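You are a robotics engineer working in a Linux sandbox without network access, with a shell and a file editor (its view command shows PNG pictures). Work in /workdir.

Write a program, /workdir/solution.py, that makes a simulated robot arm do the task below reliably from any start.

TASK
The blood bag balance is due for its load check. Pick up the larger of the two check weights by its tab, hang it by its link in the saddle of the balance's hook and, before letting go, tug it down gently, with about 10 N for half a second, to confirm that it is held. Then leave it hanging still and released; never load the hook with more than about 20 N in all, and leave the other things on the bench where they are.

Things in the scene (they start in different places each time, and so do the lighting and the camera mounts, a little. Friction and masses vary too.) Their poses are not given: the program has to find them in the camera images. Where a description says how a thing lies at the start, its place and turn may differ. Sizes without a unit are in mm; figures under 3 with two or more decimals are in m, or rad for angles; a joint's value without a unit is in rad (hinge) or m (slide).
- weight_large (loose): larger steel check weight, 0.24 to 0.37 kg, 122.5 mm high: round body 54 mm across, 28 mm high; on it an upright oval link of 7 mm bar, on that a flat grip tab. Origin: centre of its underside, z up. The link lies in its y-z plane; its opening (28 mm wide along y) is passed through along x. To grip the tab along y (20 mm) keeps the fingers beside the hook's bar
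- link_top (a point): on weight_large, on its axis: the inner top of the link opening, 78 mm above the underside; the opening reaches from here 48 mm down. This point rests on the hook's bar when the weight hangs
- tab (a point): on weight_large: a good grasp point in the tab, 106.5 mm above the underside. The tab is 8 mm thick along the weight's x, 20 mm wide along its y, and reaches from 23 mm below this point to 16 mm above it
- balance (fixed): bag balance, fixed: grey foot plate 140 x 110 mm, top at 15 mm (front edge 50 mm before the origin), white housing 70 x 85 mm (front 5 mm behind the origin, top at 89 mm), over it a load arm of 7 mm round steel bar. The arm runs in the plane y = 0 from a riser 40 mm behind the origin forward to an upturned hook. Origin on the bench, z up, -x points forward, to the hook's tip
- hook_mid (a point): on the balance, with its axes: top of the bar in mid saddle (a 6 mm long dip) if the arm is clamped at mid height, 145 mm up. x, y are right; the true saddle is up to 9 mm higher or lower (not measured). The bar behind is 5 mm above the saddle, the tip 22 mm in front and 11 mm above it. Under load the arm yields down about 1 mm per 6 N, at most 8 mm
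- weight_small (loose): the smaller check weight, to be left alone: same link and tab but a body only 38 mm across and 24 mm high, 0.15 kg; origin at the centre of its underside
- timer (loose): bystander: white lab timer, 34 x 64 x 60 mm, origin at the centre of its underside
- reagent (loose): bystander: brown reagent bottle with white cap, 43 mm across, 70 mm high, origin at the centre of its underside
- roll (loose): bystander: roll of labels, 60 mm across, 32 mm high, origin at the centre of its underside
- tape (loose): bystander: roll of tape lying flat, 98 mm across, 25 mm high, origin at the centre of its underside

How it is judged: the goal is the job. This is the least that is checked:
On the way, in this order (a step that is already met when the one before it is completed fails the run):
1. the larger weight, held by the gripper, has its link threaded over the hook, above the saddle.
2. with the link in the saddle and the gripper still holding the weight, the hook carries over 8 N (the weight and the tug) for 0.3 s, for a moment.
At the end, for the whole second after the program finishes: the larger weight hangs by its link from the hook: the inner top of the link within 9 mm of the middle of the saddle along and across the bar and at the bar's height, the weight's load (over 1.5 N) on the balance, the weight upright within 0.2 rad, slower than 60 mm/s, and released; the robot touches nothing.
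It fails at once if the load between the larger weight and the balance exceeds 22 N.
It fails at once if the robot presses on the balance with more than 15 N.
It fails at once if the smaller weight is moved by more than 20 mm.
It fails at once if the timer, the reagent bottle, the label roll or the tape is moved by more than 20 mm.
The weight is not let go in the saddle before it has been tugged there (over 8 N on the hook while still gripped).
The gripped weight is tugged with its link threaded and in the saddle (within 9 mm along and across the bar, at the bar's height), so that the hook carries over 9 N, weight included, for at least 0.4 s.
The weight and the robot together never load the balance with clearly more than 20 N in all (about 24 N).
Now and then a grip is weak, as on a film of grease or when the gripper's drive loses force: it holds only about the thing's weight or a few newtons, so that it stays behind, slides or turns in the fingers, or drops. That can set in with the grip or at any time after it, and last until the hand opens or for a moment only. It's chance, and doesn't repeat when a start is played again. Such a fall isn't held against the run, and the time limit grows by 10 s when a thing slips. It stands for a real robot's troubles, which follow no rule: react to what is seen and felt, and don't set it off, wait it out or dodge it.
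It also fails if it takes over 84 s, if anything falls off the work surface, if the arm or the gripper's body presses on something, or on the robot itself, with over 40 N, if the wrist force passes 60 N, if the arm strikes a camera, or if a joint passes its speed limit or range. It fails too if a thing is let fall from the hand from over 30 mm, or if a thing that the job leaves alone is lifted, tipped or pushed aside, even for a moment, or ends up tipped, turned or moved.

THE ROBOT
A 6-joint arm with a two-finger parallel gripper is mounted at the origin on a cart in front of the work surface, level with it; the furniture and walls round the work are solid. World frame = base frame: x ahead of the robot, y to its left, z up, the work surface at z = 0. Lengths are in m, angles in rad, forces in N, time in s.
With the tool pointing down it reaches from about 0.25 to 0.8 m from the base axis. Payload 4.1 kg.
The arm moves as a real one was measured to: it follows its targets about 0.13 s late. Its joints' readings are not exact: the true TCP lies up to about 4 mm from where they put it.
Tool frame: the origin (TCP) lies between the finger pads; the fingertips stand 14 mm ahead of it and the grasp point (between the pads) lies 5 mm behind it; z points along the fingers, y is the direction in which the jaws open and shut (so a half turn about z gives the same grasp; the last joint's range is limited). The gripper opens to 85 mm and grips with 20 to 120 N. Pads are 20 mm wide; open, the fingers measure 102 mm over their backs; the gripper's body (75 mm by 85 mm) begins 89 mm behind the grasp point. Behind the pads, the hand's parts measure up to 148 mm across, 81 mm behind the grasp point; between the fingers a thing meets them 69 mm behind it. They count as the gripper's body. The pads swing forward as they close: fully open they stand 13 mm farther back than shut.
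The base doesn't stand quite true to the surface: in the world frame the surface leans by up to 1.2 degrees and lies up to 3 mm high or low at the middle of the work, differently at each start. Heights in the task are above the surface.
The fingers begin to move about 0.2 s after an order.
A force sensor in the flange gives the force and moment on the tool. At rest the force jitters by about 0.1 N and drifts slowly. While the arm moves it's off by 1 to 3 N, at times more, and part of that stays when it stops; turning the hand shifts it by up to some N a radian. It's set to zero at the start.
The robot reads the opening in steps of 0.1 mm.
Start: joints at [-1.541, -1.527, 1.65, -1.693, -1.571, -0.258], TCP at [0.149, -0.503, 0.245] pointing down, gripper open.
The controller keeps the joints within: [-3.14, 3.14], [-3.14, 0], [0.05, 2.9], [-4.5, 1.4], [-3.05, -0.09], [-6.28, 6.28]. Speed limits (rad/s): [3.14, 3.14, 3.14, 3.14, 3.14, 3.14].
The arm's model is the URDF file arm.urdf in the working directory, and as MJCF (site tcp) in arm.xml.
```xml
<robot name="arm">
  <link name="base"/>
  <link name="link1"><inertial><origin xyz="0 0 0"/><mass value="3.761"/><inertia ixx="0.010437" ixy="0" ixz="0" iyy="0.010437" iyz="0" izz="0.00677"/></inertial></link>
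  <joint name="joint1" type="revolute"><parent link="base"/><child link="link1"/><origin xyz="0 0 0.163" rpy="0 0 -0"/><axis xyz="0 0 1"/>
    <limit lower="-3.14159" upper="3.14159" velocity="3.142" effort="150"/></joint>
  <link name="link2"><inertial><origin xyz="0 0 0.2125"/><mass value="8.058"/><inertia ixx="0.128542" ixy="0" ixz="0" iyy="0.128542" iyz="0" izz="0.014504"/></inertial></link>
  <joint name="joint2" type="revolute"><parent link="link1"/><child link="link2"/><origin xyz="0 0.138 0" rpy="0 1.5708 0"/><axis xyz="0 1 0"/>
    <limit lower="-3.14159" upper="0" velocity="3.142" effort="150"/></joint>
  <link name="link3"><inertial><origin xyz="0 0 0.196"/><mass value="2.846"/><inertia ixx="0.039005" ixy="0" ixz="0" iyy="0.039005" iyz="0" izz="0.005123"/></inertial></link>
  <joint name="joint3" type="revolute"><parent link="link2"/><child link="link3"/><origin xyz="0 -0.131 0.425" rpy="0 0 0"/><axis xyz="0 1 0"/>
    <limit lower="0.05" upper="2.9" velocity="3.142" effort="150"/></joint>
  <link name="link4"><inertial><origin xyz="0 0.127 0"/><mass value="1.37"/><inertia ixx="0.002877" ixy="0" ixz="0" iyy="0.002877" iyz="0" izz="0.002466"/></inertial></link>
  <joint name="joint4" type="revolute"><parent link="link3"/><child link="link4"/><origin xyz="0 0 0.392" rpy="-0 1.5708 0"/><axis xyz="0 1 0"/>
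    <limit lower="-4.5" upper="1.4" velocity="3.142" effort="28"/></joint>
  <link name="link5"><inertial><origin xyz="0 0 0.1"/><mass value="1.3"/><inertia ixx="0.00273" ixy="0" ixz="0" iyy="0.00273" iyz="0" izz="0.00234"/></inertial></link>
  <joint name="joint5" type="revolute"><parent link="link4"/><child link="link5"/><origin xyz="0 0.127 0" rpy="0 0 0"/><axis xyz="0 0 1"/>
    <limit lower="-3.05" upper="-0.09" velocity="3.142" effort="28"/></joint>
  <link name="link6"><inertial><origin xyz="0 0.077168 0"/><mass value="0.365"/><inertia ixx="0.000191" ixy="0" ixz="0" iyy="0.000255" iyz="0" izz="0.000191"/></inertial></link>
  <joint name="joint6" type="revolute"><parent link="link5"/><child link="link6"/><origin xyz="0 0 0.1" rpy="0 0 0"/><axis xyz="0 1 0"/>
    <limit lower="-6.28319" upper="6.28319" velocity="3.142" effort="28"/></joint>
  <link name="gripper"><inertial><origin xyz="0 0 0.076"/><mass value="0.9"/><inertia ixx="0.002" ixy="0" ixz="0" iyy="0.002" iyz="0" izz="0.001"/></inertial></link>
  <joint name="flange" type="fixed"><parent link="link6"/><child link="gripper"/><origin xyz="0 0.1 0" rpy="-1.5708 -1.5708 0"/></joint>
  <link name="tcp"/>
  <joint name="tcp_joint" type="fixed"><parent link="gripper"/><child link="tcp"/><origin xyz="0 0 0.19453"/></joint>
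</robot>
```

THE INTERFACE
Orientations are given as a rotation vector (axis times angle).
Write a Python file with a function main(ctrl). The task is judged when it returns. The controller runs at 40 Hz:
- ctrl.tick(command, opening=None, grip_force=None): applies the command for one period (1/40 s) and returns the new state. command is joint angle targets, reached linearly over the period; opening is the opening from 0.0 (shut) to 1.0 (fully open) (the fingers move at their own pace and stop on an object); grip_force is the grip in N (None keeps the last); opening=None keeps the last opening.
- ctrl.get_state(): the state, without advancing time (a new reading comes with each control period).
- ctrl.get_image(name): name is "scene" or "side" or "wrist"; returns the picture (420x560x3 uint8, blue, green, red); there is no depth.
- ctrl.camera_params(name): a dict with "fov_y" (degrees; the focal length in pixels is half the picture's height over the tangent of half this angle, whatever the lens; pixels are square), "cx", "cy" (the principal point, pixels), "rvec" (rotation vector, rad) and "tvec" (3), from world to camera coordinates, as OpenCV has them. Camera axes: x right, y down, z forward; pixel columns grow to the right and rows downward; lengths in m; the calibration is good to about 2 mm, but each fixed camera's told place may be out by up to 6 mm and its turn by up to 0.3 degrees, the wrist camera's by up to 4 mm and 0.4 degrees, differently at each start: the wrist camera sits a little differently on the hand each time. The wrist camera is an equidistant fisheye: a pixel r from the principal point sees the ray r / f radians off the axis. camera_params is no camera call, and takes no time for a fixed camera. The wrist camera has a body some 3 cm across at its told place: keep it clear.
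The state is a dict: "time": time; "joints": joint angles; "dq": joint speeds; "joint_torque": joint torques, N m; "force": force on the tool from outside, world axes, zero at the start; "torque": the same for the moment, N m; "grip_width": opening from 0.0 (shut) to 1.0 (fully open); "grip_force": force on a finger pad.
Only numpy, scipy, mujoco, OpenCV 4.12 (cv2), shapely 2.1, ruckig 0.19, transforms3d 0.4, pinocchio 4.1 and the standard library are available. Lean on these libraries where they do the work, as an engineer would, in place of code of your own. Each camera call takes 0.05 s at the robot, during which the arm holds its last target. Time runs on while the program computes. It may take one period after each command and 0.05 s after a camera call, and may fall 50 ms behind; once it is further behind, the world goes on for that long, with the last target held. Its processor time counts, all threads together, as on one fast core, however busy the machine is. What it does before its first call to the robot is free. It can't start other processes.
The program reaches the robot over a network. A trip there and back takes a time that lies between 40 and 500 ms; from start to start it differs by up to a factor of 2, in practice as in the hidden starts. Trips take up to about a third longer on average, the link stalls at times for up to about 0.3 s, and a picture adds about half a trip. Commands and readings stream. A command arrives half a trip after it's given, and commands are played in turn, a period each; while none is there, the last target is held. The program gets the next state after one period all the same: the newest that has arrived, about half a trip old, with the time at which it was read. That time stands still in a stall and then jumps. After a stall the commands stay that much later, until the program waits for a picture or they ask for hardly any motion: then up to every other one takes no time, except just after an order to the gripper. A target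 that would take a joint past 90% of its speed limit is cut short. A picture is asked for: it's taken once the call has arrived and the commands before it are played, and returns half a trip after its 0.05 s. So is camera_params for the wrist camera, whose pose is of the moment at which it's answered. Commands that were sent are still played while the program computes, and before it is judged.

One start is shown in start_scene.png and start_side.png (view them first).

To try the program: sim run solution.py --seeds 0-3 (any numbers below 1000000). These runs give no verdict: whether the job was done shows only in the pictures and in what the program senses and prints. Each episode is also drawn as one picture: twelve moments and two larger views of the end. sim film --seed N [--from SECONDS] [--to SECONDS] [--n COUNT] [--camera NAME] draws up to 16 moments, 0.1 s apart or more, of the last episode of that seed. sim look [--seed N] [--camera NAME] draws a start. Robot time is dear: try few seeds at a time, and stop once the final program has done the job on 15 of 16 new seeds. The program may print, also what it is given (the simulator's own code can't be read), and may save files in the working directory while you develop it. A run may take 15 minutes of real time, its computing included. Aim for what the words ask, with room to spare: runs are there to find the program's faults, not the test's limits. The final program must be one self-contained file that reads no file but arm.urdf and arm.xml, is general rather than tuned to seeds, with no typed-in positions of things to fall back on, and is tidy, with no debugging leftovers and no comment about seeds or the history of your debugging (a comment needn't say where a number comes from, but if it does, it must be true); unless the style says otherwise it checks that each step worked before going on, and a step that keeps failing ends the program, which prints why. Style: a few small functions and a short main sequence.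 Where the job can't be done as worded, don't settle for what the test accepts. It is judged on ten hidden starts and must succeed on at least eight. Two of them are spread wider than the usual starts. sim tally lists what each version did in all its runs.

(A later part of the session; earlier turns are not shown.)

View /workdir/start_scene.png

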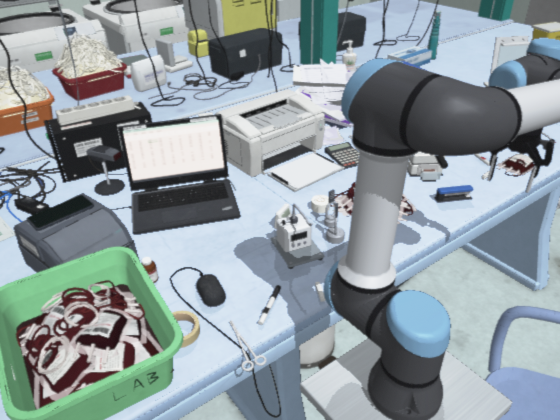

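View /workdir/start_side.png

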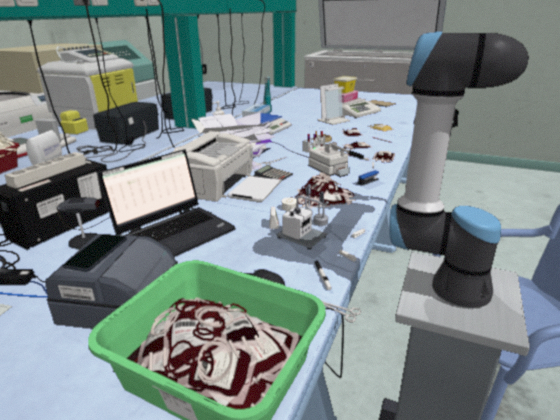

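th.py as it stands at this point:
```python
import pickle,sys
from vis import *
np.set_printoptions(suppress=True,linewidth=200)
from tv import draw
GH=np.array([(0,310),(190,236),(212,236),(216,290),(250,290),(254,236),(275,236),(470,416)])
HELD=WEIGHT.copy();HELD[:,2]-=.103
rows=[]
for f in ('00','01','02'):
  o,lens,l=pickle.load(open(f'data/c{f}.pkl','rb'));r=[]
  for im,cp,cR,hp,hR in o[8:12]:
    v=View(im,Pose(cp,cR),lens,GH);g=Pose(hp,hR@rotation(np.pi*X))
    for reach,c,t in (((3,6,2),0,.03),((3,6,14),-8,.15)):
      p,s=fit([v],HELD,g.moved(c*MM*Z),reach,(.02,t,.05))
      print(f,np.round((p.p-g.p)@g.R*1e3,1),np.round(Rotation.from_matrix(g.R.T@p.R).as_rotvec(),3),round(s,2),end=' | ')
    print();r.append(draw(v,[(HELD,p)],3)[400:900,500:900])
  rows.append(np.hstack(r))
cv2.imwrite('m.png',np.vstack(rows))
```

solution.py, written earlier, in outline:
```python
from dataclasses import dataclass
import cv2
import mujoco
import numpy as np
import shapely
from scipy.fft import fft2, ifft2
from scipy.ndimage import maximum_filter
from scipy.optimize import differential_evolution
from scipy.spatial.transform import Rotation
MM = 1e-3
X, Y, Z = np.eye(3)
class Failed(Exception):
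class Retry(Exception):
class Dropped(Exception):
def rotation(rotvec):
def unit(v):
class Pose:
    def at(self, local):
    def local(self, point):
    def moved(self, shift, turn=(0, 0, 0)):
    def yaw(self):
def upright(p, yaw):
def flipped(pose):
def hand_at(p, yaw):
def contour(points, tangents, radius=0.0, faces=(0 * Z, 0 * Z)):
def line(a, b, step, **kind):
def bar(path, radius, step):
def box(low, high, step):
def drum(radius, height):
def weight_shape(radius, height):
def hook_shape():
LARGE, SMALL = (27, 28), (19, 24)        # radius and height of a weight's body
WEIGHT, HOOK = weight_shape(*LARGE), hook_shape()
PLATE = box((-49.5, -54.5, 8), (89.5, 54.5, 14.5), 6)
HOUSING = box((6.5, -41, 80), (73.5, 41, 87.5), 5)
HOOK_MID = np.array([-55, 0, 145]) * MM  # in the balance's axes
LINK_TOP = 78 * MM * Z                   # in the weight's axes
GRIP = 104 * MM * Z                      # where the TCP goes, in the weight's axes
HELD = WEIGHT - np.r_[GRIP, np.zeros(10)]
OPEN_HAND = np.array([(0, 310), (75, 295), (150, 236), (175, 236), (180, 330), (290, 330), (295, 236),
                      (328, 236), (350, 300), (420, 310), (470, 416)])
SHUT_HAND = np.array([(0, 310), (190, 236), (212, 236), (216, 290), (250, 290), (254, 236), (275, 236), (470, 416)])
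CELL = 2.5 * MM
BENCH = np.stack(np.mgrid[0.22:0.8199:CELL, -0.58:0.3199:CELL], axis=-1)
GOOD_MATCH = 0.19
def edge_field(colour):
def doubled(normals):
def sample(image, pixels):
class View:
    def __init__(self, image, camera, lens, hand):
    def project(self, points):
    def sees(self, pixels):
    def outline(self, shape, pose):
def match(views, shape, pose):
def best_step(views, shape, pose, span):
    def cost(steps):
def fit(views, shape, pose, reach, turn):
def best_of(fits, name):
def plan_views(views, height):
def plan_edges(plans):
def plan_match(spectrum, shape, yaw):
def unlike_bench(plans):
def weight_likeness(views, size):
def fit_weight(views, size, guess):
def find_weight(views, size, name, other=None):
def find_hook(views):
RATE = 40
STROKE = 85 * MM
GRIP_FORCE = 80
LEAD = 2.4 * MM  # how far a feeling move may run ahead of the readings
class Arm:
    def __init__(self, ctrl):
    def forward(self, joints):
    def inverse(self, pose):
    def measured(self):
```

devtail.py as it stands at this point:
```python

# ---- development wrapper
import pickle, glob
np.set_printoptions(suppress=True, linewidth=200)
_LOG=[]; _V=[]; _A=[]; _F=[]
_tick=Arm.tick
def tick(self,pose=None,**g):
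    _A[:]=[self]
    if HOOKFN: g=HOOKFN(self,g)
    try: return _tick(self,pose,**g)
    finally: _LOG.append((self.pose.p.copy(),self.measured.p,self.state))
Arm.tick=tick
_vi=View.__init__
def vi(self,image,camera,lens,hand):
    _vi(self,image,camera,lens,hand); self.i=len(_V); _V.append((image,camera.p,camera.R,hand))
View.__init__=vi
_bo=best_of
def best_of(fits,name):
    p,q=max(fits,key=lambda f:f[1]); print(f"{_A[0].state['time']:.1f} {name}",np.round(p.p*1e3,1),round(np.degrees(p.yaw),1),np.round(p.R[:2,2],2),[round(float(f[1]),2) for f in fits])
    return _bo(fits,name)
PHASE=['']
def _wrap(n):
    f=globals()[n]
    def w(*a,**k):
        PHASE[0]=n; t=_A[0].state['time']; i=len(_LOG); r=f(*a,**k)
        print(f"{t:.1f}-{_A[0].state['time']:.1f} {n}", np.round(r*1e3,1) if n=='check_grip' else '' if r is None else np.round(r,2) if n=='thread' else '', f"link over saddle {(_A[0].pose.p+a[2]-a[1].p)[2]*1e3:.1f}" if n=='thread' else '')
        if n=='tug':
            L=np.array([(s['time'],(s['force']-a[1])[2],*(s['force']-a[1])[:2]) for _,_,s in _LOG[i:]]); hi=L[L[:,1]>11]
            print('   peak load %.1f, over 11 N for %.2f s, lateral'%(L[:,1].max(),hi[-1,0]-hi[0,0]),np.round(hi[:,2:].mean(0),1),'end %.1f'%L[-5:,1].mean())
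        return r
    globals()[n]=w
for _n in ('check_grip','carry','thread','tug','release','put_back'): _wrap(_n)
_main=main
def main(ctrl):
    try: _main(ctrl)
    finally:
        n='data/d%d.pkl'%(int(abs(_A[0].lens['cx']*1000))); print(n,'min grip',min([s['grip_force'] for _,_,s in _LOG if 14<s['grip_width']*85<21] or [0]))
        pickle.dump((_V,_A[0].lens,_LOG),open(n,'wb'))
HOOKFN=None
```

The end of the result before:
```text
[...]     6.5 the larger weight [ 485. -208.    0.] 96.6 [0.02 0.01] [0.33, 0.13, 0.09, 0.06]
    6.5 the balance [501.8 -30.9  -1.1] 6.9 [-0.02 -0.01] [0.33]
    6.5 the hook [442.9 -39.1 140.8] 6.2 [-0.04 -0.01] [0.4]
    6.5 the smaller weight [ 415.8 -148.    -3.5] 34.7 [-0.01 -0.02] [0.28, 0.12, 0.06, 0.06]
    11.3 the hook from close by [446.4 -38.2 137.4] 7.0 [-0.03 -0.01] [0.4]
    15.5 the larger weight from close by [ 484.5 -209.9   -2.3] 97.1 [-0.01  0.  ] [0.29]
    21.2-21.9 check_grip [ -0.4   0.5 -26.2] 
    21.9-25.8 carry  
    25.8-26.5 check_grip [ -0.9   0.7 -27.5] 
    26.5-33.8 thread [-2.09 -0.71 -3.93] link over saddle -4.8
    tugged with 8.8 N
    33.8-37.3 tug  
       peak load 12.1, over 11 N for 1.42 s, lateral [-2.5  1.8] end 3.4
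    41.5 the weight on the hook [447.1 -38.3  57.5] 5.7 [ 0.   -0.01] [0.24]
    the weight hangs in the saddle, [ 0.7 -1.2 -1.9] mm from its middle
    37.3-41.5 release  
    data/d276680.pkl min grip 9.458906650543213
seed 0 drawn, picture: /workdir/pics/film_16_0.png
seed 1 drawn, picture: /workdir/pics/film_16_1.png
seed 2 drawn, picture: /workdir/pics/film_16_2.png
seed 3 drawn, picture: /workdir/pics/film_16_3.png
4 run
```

```bash
cd /workdir; sim film --seed 0 --from 21 --to 36 --n 16 --camera wrist; sim film --seed 0 --from 21 --to 51 --n 12 --camera side; python -c "
import pickle,numpy as np
np.set_printoptions(suppress=True,linewidth=200)
o,fx,l=pickle.load(open(f'data/d276680.pkl','rb'))
for p,m,s in l[::4]:
  if 26<s['time']<38: print(round(s['time'],2),np.round(p*1e3,2),np.round((m-p)*1e3,2),np.round(s['force'],1),round(s['grip_width']*85,1),round(s['grip_force'],1))
"; ls -t pics | head -3
```

View /workdir/pics/film_16_0.png

```text
picture: /workdir/pics/part_0_0.png
picture: /workdir/pics/part_1_0.png
26.04 [ 377.52 -278.03  139.41] [-0.1   0.13  2.3 ] [-3.1  8.1 -1.9] 15.4 79.4
26.12 [ 377.52 -278.03  138.99] [-0.09  0.11  2.25] [-3.2  8.6 -2.1] 15.4 79.4
26.24 [ 377.52 -278.03  137.97] [-0.09  0.11  2.23] [-2.9  8.5 -2.3] 15.4 79.4
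26.33 [ 377.52 -278.03  137.22] [-0.09  0.11  2.25] [-2.9  8.5 -2. ] 15.4 79.4
26.44 [ 377.52 -278.03  136.64] [-0.08  0.1   2.18] [-3.3  8.3 -2. ] 15.4 79.4
26.54 [ 377.52 -278.03  135.78] [-0.09  0.11  2.18] [-3.5  8.4 -2.4] 15.4 79.4
26.64 [ 377.52 -278.03  134.95] [-0.09  0.12  2.22] [-3.4  8.4 -1.8] 15.4 79.4
26.74 [ 377.52 -278.03  134.22] [-0.09  0.11  2.28] [-3.4  8.  -1.9] 15.4 79.4
26.8 [ 377.52 -278.03  133.65] [-0.08  0.11  2.4 ] [-3.8  7.9 -1.5] 15.4 79.4
26.92 [ 377.52 -278.03  133.65] [-0.09  0.12  1.44] [-3.5  8.5 -1.7] 15.4 79.4
27.02 [ 377.52 -278.03  132.15] [-0.09  0.12  2.2 ] [-3.3  8.6 -2.3] 15.4 79.4
27.14 [ 377.52 -278.03  131.64] [-0.09  0.11  2.29] [-3.5  8.3 -2.1] 15.4 79.4
27.24 [ 377.52 -278.03  131.22] [-0.08  0.11  2.29] [-3.4  8.6 -1.7] 15.4 79.4
27.33 [ 377.52 -278.03  130.55] [-0.08  0.1   2.12] [-3.4  8.2 -2. ] 15.4 79.4
27.44 [ 377.52 -278.03  129.49] [-0.1   0.12  2.22] [-3.7  8.9 -2. ] 15.4 79.4
27.54 [ 377.52 -278.03  128.88] [-0.09  0.12  2.27] [-3.   8.6 -2. ] 15.4 79.4
27.63 [ 377.52 -278.03  128.34] [-0.08  0.1   2.2 ] [-3.5  8.5 -1.9] 15.4 79.4
27.75 [ 377.52 -278.03  127.76] [-0.09  0.12  1.73] [-3.6  8.7 -1.7] 15.4 79.4
27.84 [ 377.52 -278.03  126.62] [-0.09  0.12  2.24] [-3.5  8.7 -1.8] 15.4 79.4
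27.95 [ 377.52 -278.03  125.97] [-0.1   0.11  2.24] [-3.7  8.7 -2.2] 15.4 79.4
28.03 [ 377.52 -278.03  125.25] [-0.08  0.1   2.23] [-3.1  8.6 -1.7] 15.4 79.4
28.13 [ 377.52 -278.03  124.39] [-0.1   0.13  2.22] [-2.9  8.6 -1.8] 15.4 79.4
28.24 [ 377.52 -278.03  123.67] [-0.09  0.11  2.24] [-3.2  8.4 -1.9] 15.4 79.4
28.33 [ 377.52 -278.03  123.04] [-0.09  0.11  2.21] [-2.7  8.  -2.2] 15.4 79.4
28.43 [ 377.52 -278.03  122.33] [-0.09  0.12  2.16] [-3.6  7.7 -1.9] 15.4 79.4
28.55 [ 377.52 -278.03  121.48] [-0.1   0.12  2.11] [-3.6  7.9 -2.1] 15.4 79.4
28.65 [ 377.52 -278.03  120.73] [-0.08  0.11  2.16] [-3.8  8.1 -1.8] 15.4 79.4
28.75 [ 377.52 -278.03  119.83] [-0.09  0.12  2.2 ] [-3.3  8.3 -2. ] 15.4 79.4
28.84 [ 377.52 -278.03  119.09] [-0.09  0.12  2.21] [-3.4  8.4 -1.9] 15.4 79.4
28.95 [ 377.52 -278.03  118.27] [-0.09  0.12  2.2 ] [-3.3  8.8 -2.2] 15.4 79.4
29.04 [ 377.52 -278.03  117.53] [-0.09  0.12  2.2 ] [-3.1  8.7 -2. ] 15.4 79.4
29.13 [ 377.52 -278.03  116.75] [-0.1   0.12  2.27] [-3.2  8.8 -2. ] 15.4 79.4
29.24 [ 377.52 -278.03  115.97] [-0.09  0.11  2.21] [-3.3  9.2 -2.3] 15.4 79.4
29.35 [ 377.52 -278.03  115.14] [-0.1   0.11  2.2 ] [-3.6  8.3 -2.2] 15.4 79.4
29.44 [ 377.52 -278.03  114.56] [-0.1   0.12  2.09] [-3.6  8.6 -2.1] 15.4 79.4
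29.55 [ 377.52 -278.03  113.8 ] [-0.09  0.12  2.01] [-3.3  8.9 -1.5] 15.4 79.4
29.64 [ 377.52 -278.03  112.81] [-0.09  0.13  2.28] [-3.4  8.6 -2. ] 15.4 79.4
29.73 [ 377.52 -278.03  112.22] [-0.09  0.12  2.2 ] [-3.5  8.7 -2. ] 15.4 79.4
29.84 [ 377.52 -278.03  111.86] [-0.09  0.11  1.7 ] [-3.5  8.  -1.9] 15.4 79.4
29.94 [ 377.52 -278.03  111.86] [-0.1   0.12  0.88] [-3.5  8.6 -1.8] 15.4 79.4
30.04 [ 377.52 -278.03  111.86] [ 0.05 -0.05  0.51] [-3.6  9.5  6.7] 15.4 80.2
30.14 [ 377.52 -278.03  111.86] [ 0.14 -0.14  0.48] [-4.8 10.2  9.1] 15.4 80.4
30.25 [ 377.52 -278.03  111.86] [ 0.16 -0.15  0.47] [-4.8 10.6  9.6] 15.4 80.4
30.33 [ 377.52 -278.03  111.86] [ 0.1  -0.11  0.38] [-4.   8.2 -0.4] 17.9 36.3
30.45 [ 377.52 -278.03  111.86] [ 0.01 -0.    0.03] [-3.2  8.8  0.4] 34.9 0.0
30.73 [ 377.52 -278.03  111.86] [-0.  0.  0.] [-3.1  8.5  0.6] 50.0 0.0
30.82 [ 377.52 -278.03  111.86] [ 0.   -0.01  0.01] [-3.1  9.1  0.4] 50.0 0.0
30.93 [ 377.52 -278.03  111.86] [-0.01 -0.   -0.  ] [-3.2  8.8  0.7] 50.0 0.0
31.02 [ 377.52 -278.03  111.86] [-0.01  0.   -0.01] [-3.6  8.8  0.2] 50.0 0.0
31.12 [ 377.52 -278.03  111.92] [-0.01 -0.   -0.06] [-3.3  8.8  0.6] 50.0 0.0
31.23 [ 377.52 -278.03  117.55] [-0.   -0.01 -5.68] [-3.   8.7  0.7] 50.0 0.0
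31.32 [ 377.52 -278.03  136.48] [  0.     0.   -24.62] [-3.5  8.9  0.5] 50.0 0.0
31.43 [ 377.52 -278.03  164.61] [ -0.1    0.12 -51.59] [-3.5  8.4  0.2] 50.0 0.0
31.52 [ 377.52 -278.03  191.3 ] [ -0.2    0.24 -69.8 ] [-3.3  9.4 -2.7] 50.0 0.0
31.61 [ 377.52 -278.03  206.88] [ -0.08   0.08 -69.65] [-3.2  8.2 -2.3] 50.0 0.0
31.73 [ 377.52 -278.03  210.  ] [  0.26  -0.33 -42.36] [-4.5  7.7  1.2] 50.0 0.0
31.82 [ 378.79 -279.    210.  ] [ -0.88   0.47 -18.58] [-3.8  8.6  1.8] 50.0 0.0
31.93 [ 388.74 -286.59  210.  ] [-10.91   8.18  -4.46] [-3.4  8.7  0.7] 50.0 0.0
32.02 [ 405.82 -299.62  210.  ] [-27.99  21.37  -1.01] [-3.7  8.7 -0.4] 50.0 0.0
32.13 [ 420.29 -310.67  210.  ] [-39.01  29.8   -0.07] [-5.   9.1 -0.2] 54.7 0.0
32.22 [ 425.17 -314.39  210.  ] [-35.31  26.94   0.26] [-5.5  8.8  0.2] 67.1 0.0
32.33 [ 425.22 -314.44  210.  ] [-19.08  14.44   0.36] [-4.2  8.8  0.1] 83.2 0.0
32.42 [ 425.22 -314.44  210.  ] [-6.77  5.03  0.07] [-2.9  8.8 -0.6] 84.9 0.0
32.51 [ 425.22 -314.44  210.  ] [-2.08  1.49 -0.14] [-3.3  8.1  0.3] 84.9 0.0
32.92 [ 425.22 -314.44  210.  ] [-0.  0. -0.] [-4.   8.4  0.2] 84.9 0.0
33.0 [ 422.47 -313.91  210.  ] [ 2.76 -0.52 -0.  ] [-4.1  8.5  0.4] 84.9 0.0
33.12 [ 407.59 -311.08  210.  ] [17.64 -3.37  0.  ] [-4.2  8.8  0.1] 84.9 0.0
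33.22 [ 378.8 -305.6  210. ] [45.54 -8.71 -0.02] [-3.1  8.5  0.6] 84.9 0.0
33.3 [ 341.89 -298.57  210.  ] [ 77.46 -14.77  -0.1 ] [-2.5  8.3  0.9] 84.9 0.0
33.4 [ 306.2  -291.77  210.  ] [100.34 -19.22  -0.05] [-1.7  8.2 -1.6] 84.9 0.0
33.52 [ 280.57 -286.89  210.  ] [ 94.64 -18.48   0.19] [-3.2  7.9  0.2] 84.9 0.0
33.62 [ 269.27 -284.74  210.  ] [ 70.91 -14.24   0.52] [-2.8  8.8  0.5] 84.9 0.0
33.7 [ 268.05 -284.51  210.  ] [43.91 -9.11  0.62] [-3.8 10.8  1.2] 84.9 0.0
33.8 [ 268.05 -284.51  210.  ] [18.25 -3.99  0.5 ] [-4.5  8.7 -0.3] 84.9 0.0
33.91 [ 268.05 -284.51  210.  ] [ 4.51 -1.08  0.3 ] [-4.8  8.1  0.4] 84.9 0.0
34.0 [ 268.05 -284.51  210.  ] [ 1.12 -0.35  0.21] [-2.9  7.7  0.2] 84.9 0.0
34.52 [ 268.11 -284.51  209.99] [-0.06 -0.01  0.02] [-2.8  8.4  0.4] 84.9 0.0
34.61 [ 273.78 -284.19  208.96] [-5.73 -0.33  1.05] [-2.8  8.   0.3] 84.9 0.0
34.71 [ 293.21 -283.09  205.42] [-25.16  -1.41   4.58] [-3.2  7.8  0.3] 84.9 0.0
34.81 [ 322.94 -281.42  200.  ] [-53.59  -3.04   9.74] [-4.   8.5  0.3] 84.9 0.0
34.91 [ 352.67 -279.75  194.58] [-74.5   -4.39  13.72] [-5.   7.8  0.5] 74.2 0.0
35.01 [ 372.11 -278.65  191.04] [-73.58  -4.63  13.72] [-6.3  6.6  0.1] 59.2 0.0
35.09 [ 377.78 -278.33  190.01] [-56.13  -3.82  10.62] [-3.   7.7  0.6] 50.2 0.0
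35.2 [ 377.83 -278.33  189.38] [-26.74  -2.03   5.75] [-3.   7.4 -0.9] 50.0 0.0
35.3 [ 377.83 -278.33  183.68] [-8.91 -0.66  7.91] [-2.   8.6 -0.2] 50.0 0.0
35.41 [ 377.83 -278.33  170.76] [-1.83 -0.07 19.35] [-2.9  8.9  0.2] 50.0 0.0
35.51 [ 377.83 -278.33  152.76] [-0.31 -0.07 35.39] [-3.4  7.9  1.4] 50.0 0.0
35.62 [ 377.83 -278.33  134.14] [ 0.1  -0.18 46.09] [-3.3  8.2  1.6] 50.0 0.0
35.71 [ 377.83 -278.33  119.62] [ 0.18 -0.25 48.21] [-3.3  7.3  2.2] 50.0 0.0
35.81 [ 377.83 -278.33  112.12] [ 0.18 -0.22 38.3 ] [-2.7  8.8  1.1] 50.0 0.0
35.91 [ 377.83 -278.33  110.72] [ 0.05 -0.08 22.42] [-3.9  8.7  0.8] 50.0 0.0
35.97 [ 377.83 -278.33  110.72] [-0.  -0.  14.4] [-4.   8.7  0.7] 50.0 0.0
36.11 [ 377.83 -278.33  110.72] [-0.1   0.13  2.76] [-3.8  7.9 -0.6] 50.0 0.0
36.21 [ 377.83 -278.33  110.72] [-0.06  0.07  0.55] [-3.3  8.3 -0. ] 50.0 0.0
36.32 [ 377.83 -278.33  110.72] [-0.02  0.02  0.08] [-3.7  8.5  0.4] 50.0 0.0
36.41 [ 377.83 -278.33  110.72] [-0.01  0.    0.01] [-3.8  8.8  0.6] 50.0 0.0
36.51 [ 377.83 -278.33  110.72] [-0.    0.    0.01] [-3.8  8.5  0.6] 45.2 0.0
36.61 [ 377.83 -278.33  110.72] [-0.01  0.   -0.  ] [-4.3  8.5  0.6] 30.4 0.0
36.72 [ 377.83 -278.33  110.72] [ 0.2  -0.25  0.37] [-3.8 10.6 14.2] 15.5 79.3
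36.8 [ 377.83 -278.33  110.72] [ 0.18 -0.22  0.46] [-4.4  9.7  8.7] 15.4 80.6
37.09 [ 377.83 -278.33  110.84] [ 0.18 -0.23  0.34] [-4.   9.2  8.7] 15.4 80.6
37.17 [ 377.83 -278.33  113.01] [ 0.18 -0.23 -1.82] [-4.   9.8  8.6] 15.4 80.6
37.27 [ 377.83 -278.33  117.72] [ 0.19 -0.22 -6.54] [-4.5 10.   8.4] 15.4 80.6
37.38 [ 377.83 -278.33  122.44] [  0.02  -0.05 -11.1 ] [-3.8  9.1 -1.3] 15.4 79.7
37.48 [ 377.83 -278.33  124.6 ] [ -0.15   0.18 -11.4 ] [-3.3  8.4 -2.4] 15.4 79.6
37.57 [ 377.83 -278.33  124.72] [-0.12  0.15 -7.71] [-3.4  8.8 -2.7] 15.4 79.6
37.69 [ 377.83 -278.33  124.72] [-0.05  0.06 -2.56] [-3.3  8.5 -2.5] 15.4 79.6
37.78 [ 377.83 -278.33  124.72] [-0.04  0.06 -0.79] [-3.2  8.6 -2. ] 15.4 79.6
37.88 [ 377.83 -278.33  124.72] [-0.08  0.09 -0.3 ] [-3.2  8.5 -2.5] 15.4 79.6
part_1_0.png
part_0_0.png
film_16_3.png
```

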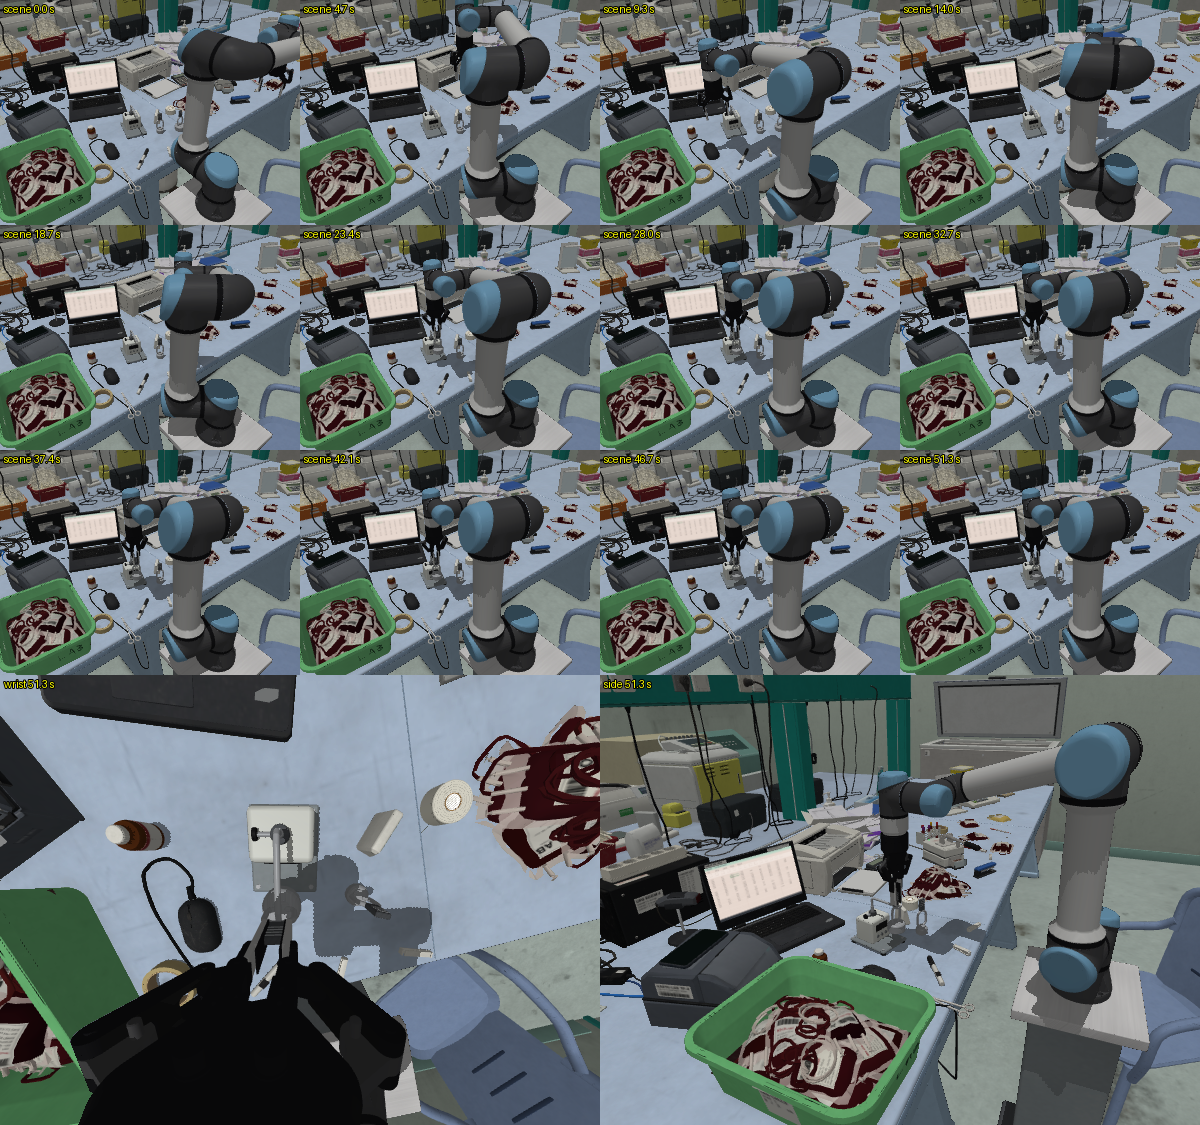

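```bash
cd /workdir; cp data/d276680.pkl data/d_s1.pkl; rm data/d276680.pkl
sed -i "s/int(abs(_A\[0\].lens\['cx'\]\*1000))/int(abs(_A[0].mount.p[0]*1e7))/" devtail.py
cat > th.py <<'E'
import pickle,sys
from solution import *
np.set_printoptions(suppress=True,linewidth=200)
def draw(v,im,items,s=3):
    im=cv2.resize(im,None,fx=s,fy=s,interpolation=cv2.INTER_CUBIC)
    for sh,po in items:
        for u in v.outline(sh,po)[1]: cv2.circle(im,tuple(np.round((u+.5)*s-.5).astype(int)),1,(0,0,255),-1)
    return im
o,lens,l=pickle.load(open(sys.argv[1],'rb'));r=[]
R=rotation(lens['rvec']).T;h0=l[0]
m=mujoco.MjModel.from_xml_path('arm.xml');d=mujoco.MjData(m);d.qpos[:]=l[0][2]['joints'];mujoco.mj_kinematics(m,d);P=Pose(d.site_xpos[0],d.site_xmat[0].reshape(3,3))
mount=Pose(P.local(-R@lens['tvec']),P.R.T@R)
for im,cp,cR,hand in o:
    if len(hand)!=len(SHUT_HAND): continue
    v=View(im,Pose(cp,cR),lens,hand);hR=cR@mount.R.T;g=flipped(Pose(cp-hR@mount.p,hR))
    fits = [fit([v], HELD, g.moved(-slide * MM * Z), (3, 6, 4), (0.025, 0.08, 0.05)) for slide in (-1, 6, 13, 20)]
    for p,s in fits: print(np.round(g.local(p.p)*1e3,1),np.round(Rotation.from_matrix(g.R.T@p.R).as_rotvec(),2),round(s,2),end=' | ')
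    print();r.append(draw(v,im,[(HELD,max(fits,key=lambda f:f[1])[0])])[400:900,500:900])
cv2.imwrite('m.png',np.hstack(r))
E
python th.py data/d_s1.pkl; cat solution.py devtail.py > dev.py; sim run dev.py --seeds 0 | tail -8; cat > pl.py <<'E'
import pickle,numpy as np,sys
np.set_printoptions(suppress=True,linewidth=200)
o,fx,l=pickle.load(open(sys.argv[1],'rb'))
for p,m,s in l[::int(sys.argv[4])]:
  if float(sys.argv[2])<s['time']<float(sys.argv[3]): print(round(s['time'],2),np.round(p*1e3,2),np.round((m-p)*1e3,2),np.round(s['force'],1),round(s['grip_width']*85,1),round(s['grip_force'],1))
E
python pl.py $(ls -t data/d*.pkl | head -1) 27 35 3
```

View /workdir/m.png

```text
[ 0.1  3.4 -2.6] [-0.02  0.02 -0.01] 0.3 | [ 0.5  2.8 -1.9] [-0.01  0.02 -0.01] 0.31 | [-2.5  5.  -8.4] [-0.03  0.    0.04] 0.28 | [ -0.2   3.3 -18.2] [-0.01  0.06 -0.04] 0.2 | 
[ 0.4  3.3 -2.7] [-0.02  0.02 -0.02] 0.28 | [ 0.6  3.  -1.8] [-0.01  0.02  0.  ] 0.28 | [-2.4  4.  -8.7] [-0.02  0.   -0.03] 0.28 | [  0.7   2.9 -15.7] [-0.01  0.06  0.01] 0.2 | 
[ 0.   3.5 -2.2] [-0.02  0.02 -0.01] 0.3 | [ 0.3  2.9 -1.3] [-0.01  0.02  0.01] 0.3 | [-2.6  4.8 -8.2] [-0.03  0.    0.02] 0.29 | [ -2.4   5.1 -22.6] [-0.02  0.04  0.03] 0.2 | 
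[ 0.1  3.3 -2.2] [-0.02  0.02 -0.01] 0.27 | [-0.1  3.6 -3. ] [-0.02  0.02 -0.03] 0.27 | [-2.4  4.4 -8.2] [-0.02  0.    0.01] 0.26 | [ -0.9   3.8 -19. ] [-0.02  0.06 -0.06] 0.22 | 
    16.3-17.0 check_grip [ -1.6  -0.4 -28.9] 
    17.0-19.9 carry  
    19.9-20.6 check_grip [ -1.7  -0.4 -28.7] 
    20.6-28.2 thread [-6.84 -1.61 -3.3 ] link over saddle -5.4
    stopped: the hook carries 0.3 N and cannot be brought to 13 N
    data/d787325.pkl min grip 11.710226060532655
seed 0 drawn, picture: /workdir/pics/film_17_0.png
1 run
27.15 [514.82   6.95 185.3 ] [-0.18  0.05  0.8 ] [-6.3 -2.2 -3. ] 15.5 79.6
27.21 [514.82   6.95 184.17] [-0.18  0.05  1.72] [-6.9 -1.9 -3.2] 15.5 79.6
27.28 [514.82   6.95 183.41] [-0.17  0.05  2.36] [-6.5 -1.8 -3. ] 15.5 79.6
27.35 [514.82   6.95 183.1 ] [-0.16  0.05  2.4 ] [-6.2 -2.1 -3.3] 15.5 79.6
27.43 [514.82   6.95 182.92] [-0.17  0.05  2.26] [-6.2 -1.7 -3. ] 15.5 79.6
27.52 [514.82   6.95 182.58] [-0.15  0.04  2.23] [-6.1 -1.4 -2.4] 15.5 79.6
27.6 [514.82   6.95 182.  ] [-0.16  0.04  1.92] [-6.5 -1.8 -2.8] 15.5 79.6
27.68 [514.82   6.95 181.02] [-0.18  0.05  2.22] [-6.7 -1.6 -3.3] 15.5 79.6
27.71 [514.82   6.95 180.69] [-0.19  0.06  2.35] [-6.9 -1.7 -2.6] 15.5 79.6
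27.82 [514.82   6.95 180.37] [-0.17  0.05  2.11] [-6.6 -1.9 -2.8] 15.5 79.6
27.9 [514.82   6.95 179.77] [-0.15  0.04  2.1 ] [-6.8 -2.1 -2.8] 15.5 79.6
27.98 [514.82   6.95 178.97] [-0.17  0.04  2.15] [-7.3 -1.9 -3.2] 15.5 79.6
28.02 [514.82   6.95 178.5 ] [-0.19  0.05  2.22] [-6.6 -1.9 -3. ] 15.5 79.6
28.12 [514.82   6.95 177.89] [-0.15  0.03  2.19] [-6.6 -1.5 -1.6] 15.5 79.8
28.2 [514.82   6.95 177.37] [-0.08  0.01  2.24] [-7.6 -1.9  0.2] 15.5 80.0
28.27 [514.82   6.95 177.37] [-0.03 -0.    1.73] [-8.  -1.9  2.6] 15.5 80.2
28.34 [514.82   6.95 177.37] [ 0.04 -0.03  1.4 ] [-8.2 -1.5  4.8] 15.5 80.4
28.42 [514.82   6.95 177.37] [ 0.09 -0.04  0.96] [-9.1 -1.5  7.1] 15.5 80.6
28.42 [514.82   6.95 177.37] [ 0.09 -0.04  0.96] [-9.1 -1.5  7.1] 15.5 80.6
28.93 [514.82   6.95 177.37] [ 0.15 -0.05  0.53] [-9.  -1.8  8.5] 15.5 80.8
28.98 [514.82   6.95 177.37] [ 0.15 -0.04  0.53] [-8.9 -1.5  8.3] 15.5 80.8
29.05 [514.82   6.95 177.31] [ 0.15 -0.04  0.59] [-9.4 -1.4  8.3] 15.5 80.8
29.13 [514.82   6.95 176.99] [ 0.15 -0.04  0.91] [-9.3 -1.8  8.4] 15.5 80.8
29.23 [514.82   6.95 176.84] [ 0.14 -0.05  1.05] [-9.3 -2.   7.9] 15.5 80.8
29.28 [514.82   6.95 176.84] [ 0.15 -0.05  1.04] [-9.  -1.9  8.1] 15.5 80.8
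29.37 [514.82   6.95 176.84] [ 0.18 -0.06  0.94] [-9.1 -1.6  9.5] 15.5 80.9
29.44 [514.82   6.95 176.84] [ 0.21 -0.07  0.83] [-9.9 -1.4 10.7] 15.5 81.1
29.52 [514.82   6.95 176.84] [ 0.21 -0.06  0.78] [-10.2  -1.1  11.8] 15.5 81.2
29.77 [514.82   6.95 176.84] [ 0.22 -0.06  0.77] [-10.3  -1.3  11.8] 15.5 81.2
29.83 [514.82   6.95 176.84] [ 0.22 -0.06  0.77] [-10.4  -1.5  11.5] 15.5 81.2
29.93 [514.82   6.95 176.92] [ 0.22 -0.07  0.69] [-10.   -1.4  11.6] 15.5 81.2
30.0 [514.82   6.95 177.41] [ 0.22 -0.07  0.2 ] [-10.1  -1.4  11.5] 15.5 81.2
30.08 [514.82   6.95 177.62] [ 0.21 -0.06 -0.02] [-10.   -1.5  11.5] 15.5 81.2
30.15 [514.82   6.95 177.62] [ 0.22 -0.06 -0.  ] [-10.2  -1.7  11.6] 15.5 81.2
30.15 [514.82   6.95 177.62] [ 0.22 -0.06 -0.  ] [-10.2  -1.7  11.6] 15.5 81.2
30.15 [514.82   6.95 177.62] [ 0.22 -0.06 -0.  ] [-10.2  -1.7  11.6] 15.5 81.2
30.37 [514.82   6.95 177.62] [ 0.15 -0.06  0.35] [-8.5 -1.8  7.1] 15.5 80.7
30.62 [514.82   6.95 177.62] [ 0.15 -0.06  0.44] [-8.1 -2.   6.3] 15.5 80.6
30.68 [514.82   6.95 177.62] [ 0.14 -0.06  0.42] [-8.  -2.   6.4] 15.5 80.6
30.78 [514.82   6.95 177.5 ] [ 0.14 -0.06  0.55] [-7.8 -1.6  6.5] 15.5 80.6
30.86 [514.82   6.95 176.74] [ 0.14 -0.06  1.31] [-7.9 -1.9  6.2] 15.5 80.6
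30.94 [514.82   6.95 176.4 ] [ 0.14 -0.05  1.64] [-8.2 -2.2  6.2] 15.5 80.6
30.98 [514.82   6.95 176.4 ] [ 0.15 -0.06  1.63] [-7.8 -2.1  6.4] 15.5 80.6
31.09 [514.82   6.95 176.4 ] [ 0.17 -0.07  1.31] [-9.1 -1.7  9.4] 15.5 81.0
31.17 [514.82   6.95 176.4 ] [ 0.24 -0.07  1.07] [-10.6  -1.4  14.1] 15.5 81.4
31.25 [514.82   6.95 176.4 ] [ 0.26 -0.07  1.01] [-10.8  -1.2  14.6] 15.5 81.5
31.48 [514.82   6.95 176.4 ] [ 0.27 -0.07  1.  ] [-11.   -1.1  15.3] 15.5 81.6
31.56 [514.82   6.95 176.4 ] [ 0.27 -0.08  0.99] [-11.1  -1.2  15.5] 15.5 81.6
31.62 [514.82   6.95 176.62] [ 0.27 -0.08  0.77] [-11.2  -1.5  15.3] 15.5 81.6
31.71 [514.82   6.95 177.93] [ 0.27 -0.07 -0.53] [-11.3  -1.2  15.1] 15.5 81.6
31.78 [514.82   6.95 178.51] [ 0.27 -0.07 -1.11] [-11.2  -1.2  15. ] 15.5 81.6
31.82 [514.82   6.95 178.51] [ 0.27 -0.07 -1.1 ] [-10.8  -1.2  15.2] 15.5 81.5
31.82 [514.82   6.95 178.51] [ 0.27 -0.07 -1.1 ] [-10.8  -1.2  15.2] 15.5 81.5
32.0 [514.82   6.95 178.51] [ 0.12 -0.05 -0.23] [-7.3 -1.9  4.1] 15.5 80.4
32.08 [514.82   6.95 178.51] [ 0.1  -0.06  0.04] [-6.8 -2.   3.1] 15.5 80.3
32.34 [514.82   6.95 178.51] [ 0.09 -0.06  0.17] [-6.4 -2.3  2.1] 15.5 80.2
32.39 [514.82   6.95 178.51] [ 0.09 -0.06  0.17] [-6.5 -2.   2.3] 15.5 80.2
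32.5 [514.82   6.95 178.3 ] [ 0.08 -0.06  0.38] [-6.6 -1.9  2.3] 15.5 80.2
32.56 [514.82   6.95 177.05] [ 0.08 -0.06  1.63] [-6.3 -2.1  2.1] 15.5 80.2
32.65 [514.82   6.95 176.49] [ 0.09 -0.06  2.18] [-6.4 -2.4  2.2] 15.5 80.2
32.73 [514.82   6.95 176.49] [ 0.1  -0.07  2.09] [-6.6 -2.1  3.2] 15.5 80.2
32.79 [514.82   6.95 176.49] [ 0.13 -0.07  1.61] [-8.1 -2.3  5.8] 15.5 80.5
32.85 [514.82   6.95 176.49] [ 0.18 -0.07  1.14] [-10.3  -1.8  10.9] 15.5 81.0
32.95 [514.82   6.95 176.49] [ 0.25 -0.08  0.96] [-10.9  -1.3  13.7] 15.5 81.4
33.18 [514.82   6.95 176.49] [ 0.26 -0.08  0.93] [-11.5  -1.   14.6] 15.5 81.5
33.25 [514.82   6.95 176.49] [ 0.26 -0.08  0.93] [-11.5  -1.1  14.7] 15.5 81.5
33.33 [514.82   6.95 176.67] [ 0.27 -0.08  0.75] [-11.4  -1.2  14.5] 15.5 81.5
33.37 [514.82   6.95 177.78] [ 0.26 -0.09 -0.36] [-11.6  -1.5  14.5] 15.5 81.5
33.47 [514.82   6.95 178.27] [ 0.26 -0.08 -0.85] [-11.8  -1.6  14.9] 15.5 81.5
33.54 [514.82   6.95 178.27] [ 0.25 -0.07 -0.81] [-11.3  -1.3  13.4] 15.5 81.4
33.62 [514.82   6.95 178.27] [ 0.18 -0.07 -0.56] [-9.2 -1.7  7.8] 15.5 80.8
33.7 [514.82   6.95 178.27] [ 0.14 -0.07 -0.1 ] [-7.4 -2.   4.4] 15.5 80.4
33.78 [514.82   6.95 178.27] [ 0.11 -0.07  0.13] [-7.3 -2.1  2.6] 15.5 80.3
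34.06 [514.82   6.95 178.27] [ 0.11 -0.07  0.2 ] [-6.6 -2.2  2.7] 15.5 80.2
34.14 [514.82   6.95 178.27] [ 0.11 -0.07  0.2 ] [-6.9 -2.6  2.6] 15.5 80.2
34.23 [514.82   6.95 178.07] [ 0.1  -0.07  0.4 ] [-6.7 -2.1  2.5] 15.5 80.2
34.27 [514.82   6.95 176.87] [ 0.11 -0.07  1.6 ] [-6.7 -2.1  2.6] 15.5 80.2
34.38 [514.82   6.95 176.34] [ 0.1  -0.07  2.13] [-6.9 -2.4  2.8] 15.5 80.2
34.39 [514.82   6.95 176.34] [ 0.1  -0.07  2.13] [-7.1 -2.2  2.7] 15.5 80.2
34.39 [514.82   6.95 176.34] [ 0.1  -0.07  2.13] [-7.1 -2.2  2.7] 15.5 80.2
34.61 [514.82   6.95 176.34] [ 0.21 -0.08  1.19] [-10.4  -1.5  12.2] 15.5 81.2
34.65 [514.82   6.95 176.34] [ 0.24 -0.09  1.14] [-10.5  -1.5  13.4] 15.5 81.3
34.92 [514.82   6.95 176.34] [ 0.29 -0.09  1.02] [-11.   -1.2  15.8] 15.5 81.6
34.99 [514.82   6.95 176.34] [ 0.29 -0.09  1.01] [-11.4  -1.   15.6] 15.5 81.6
```

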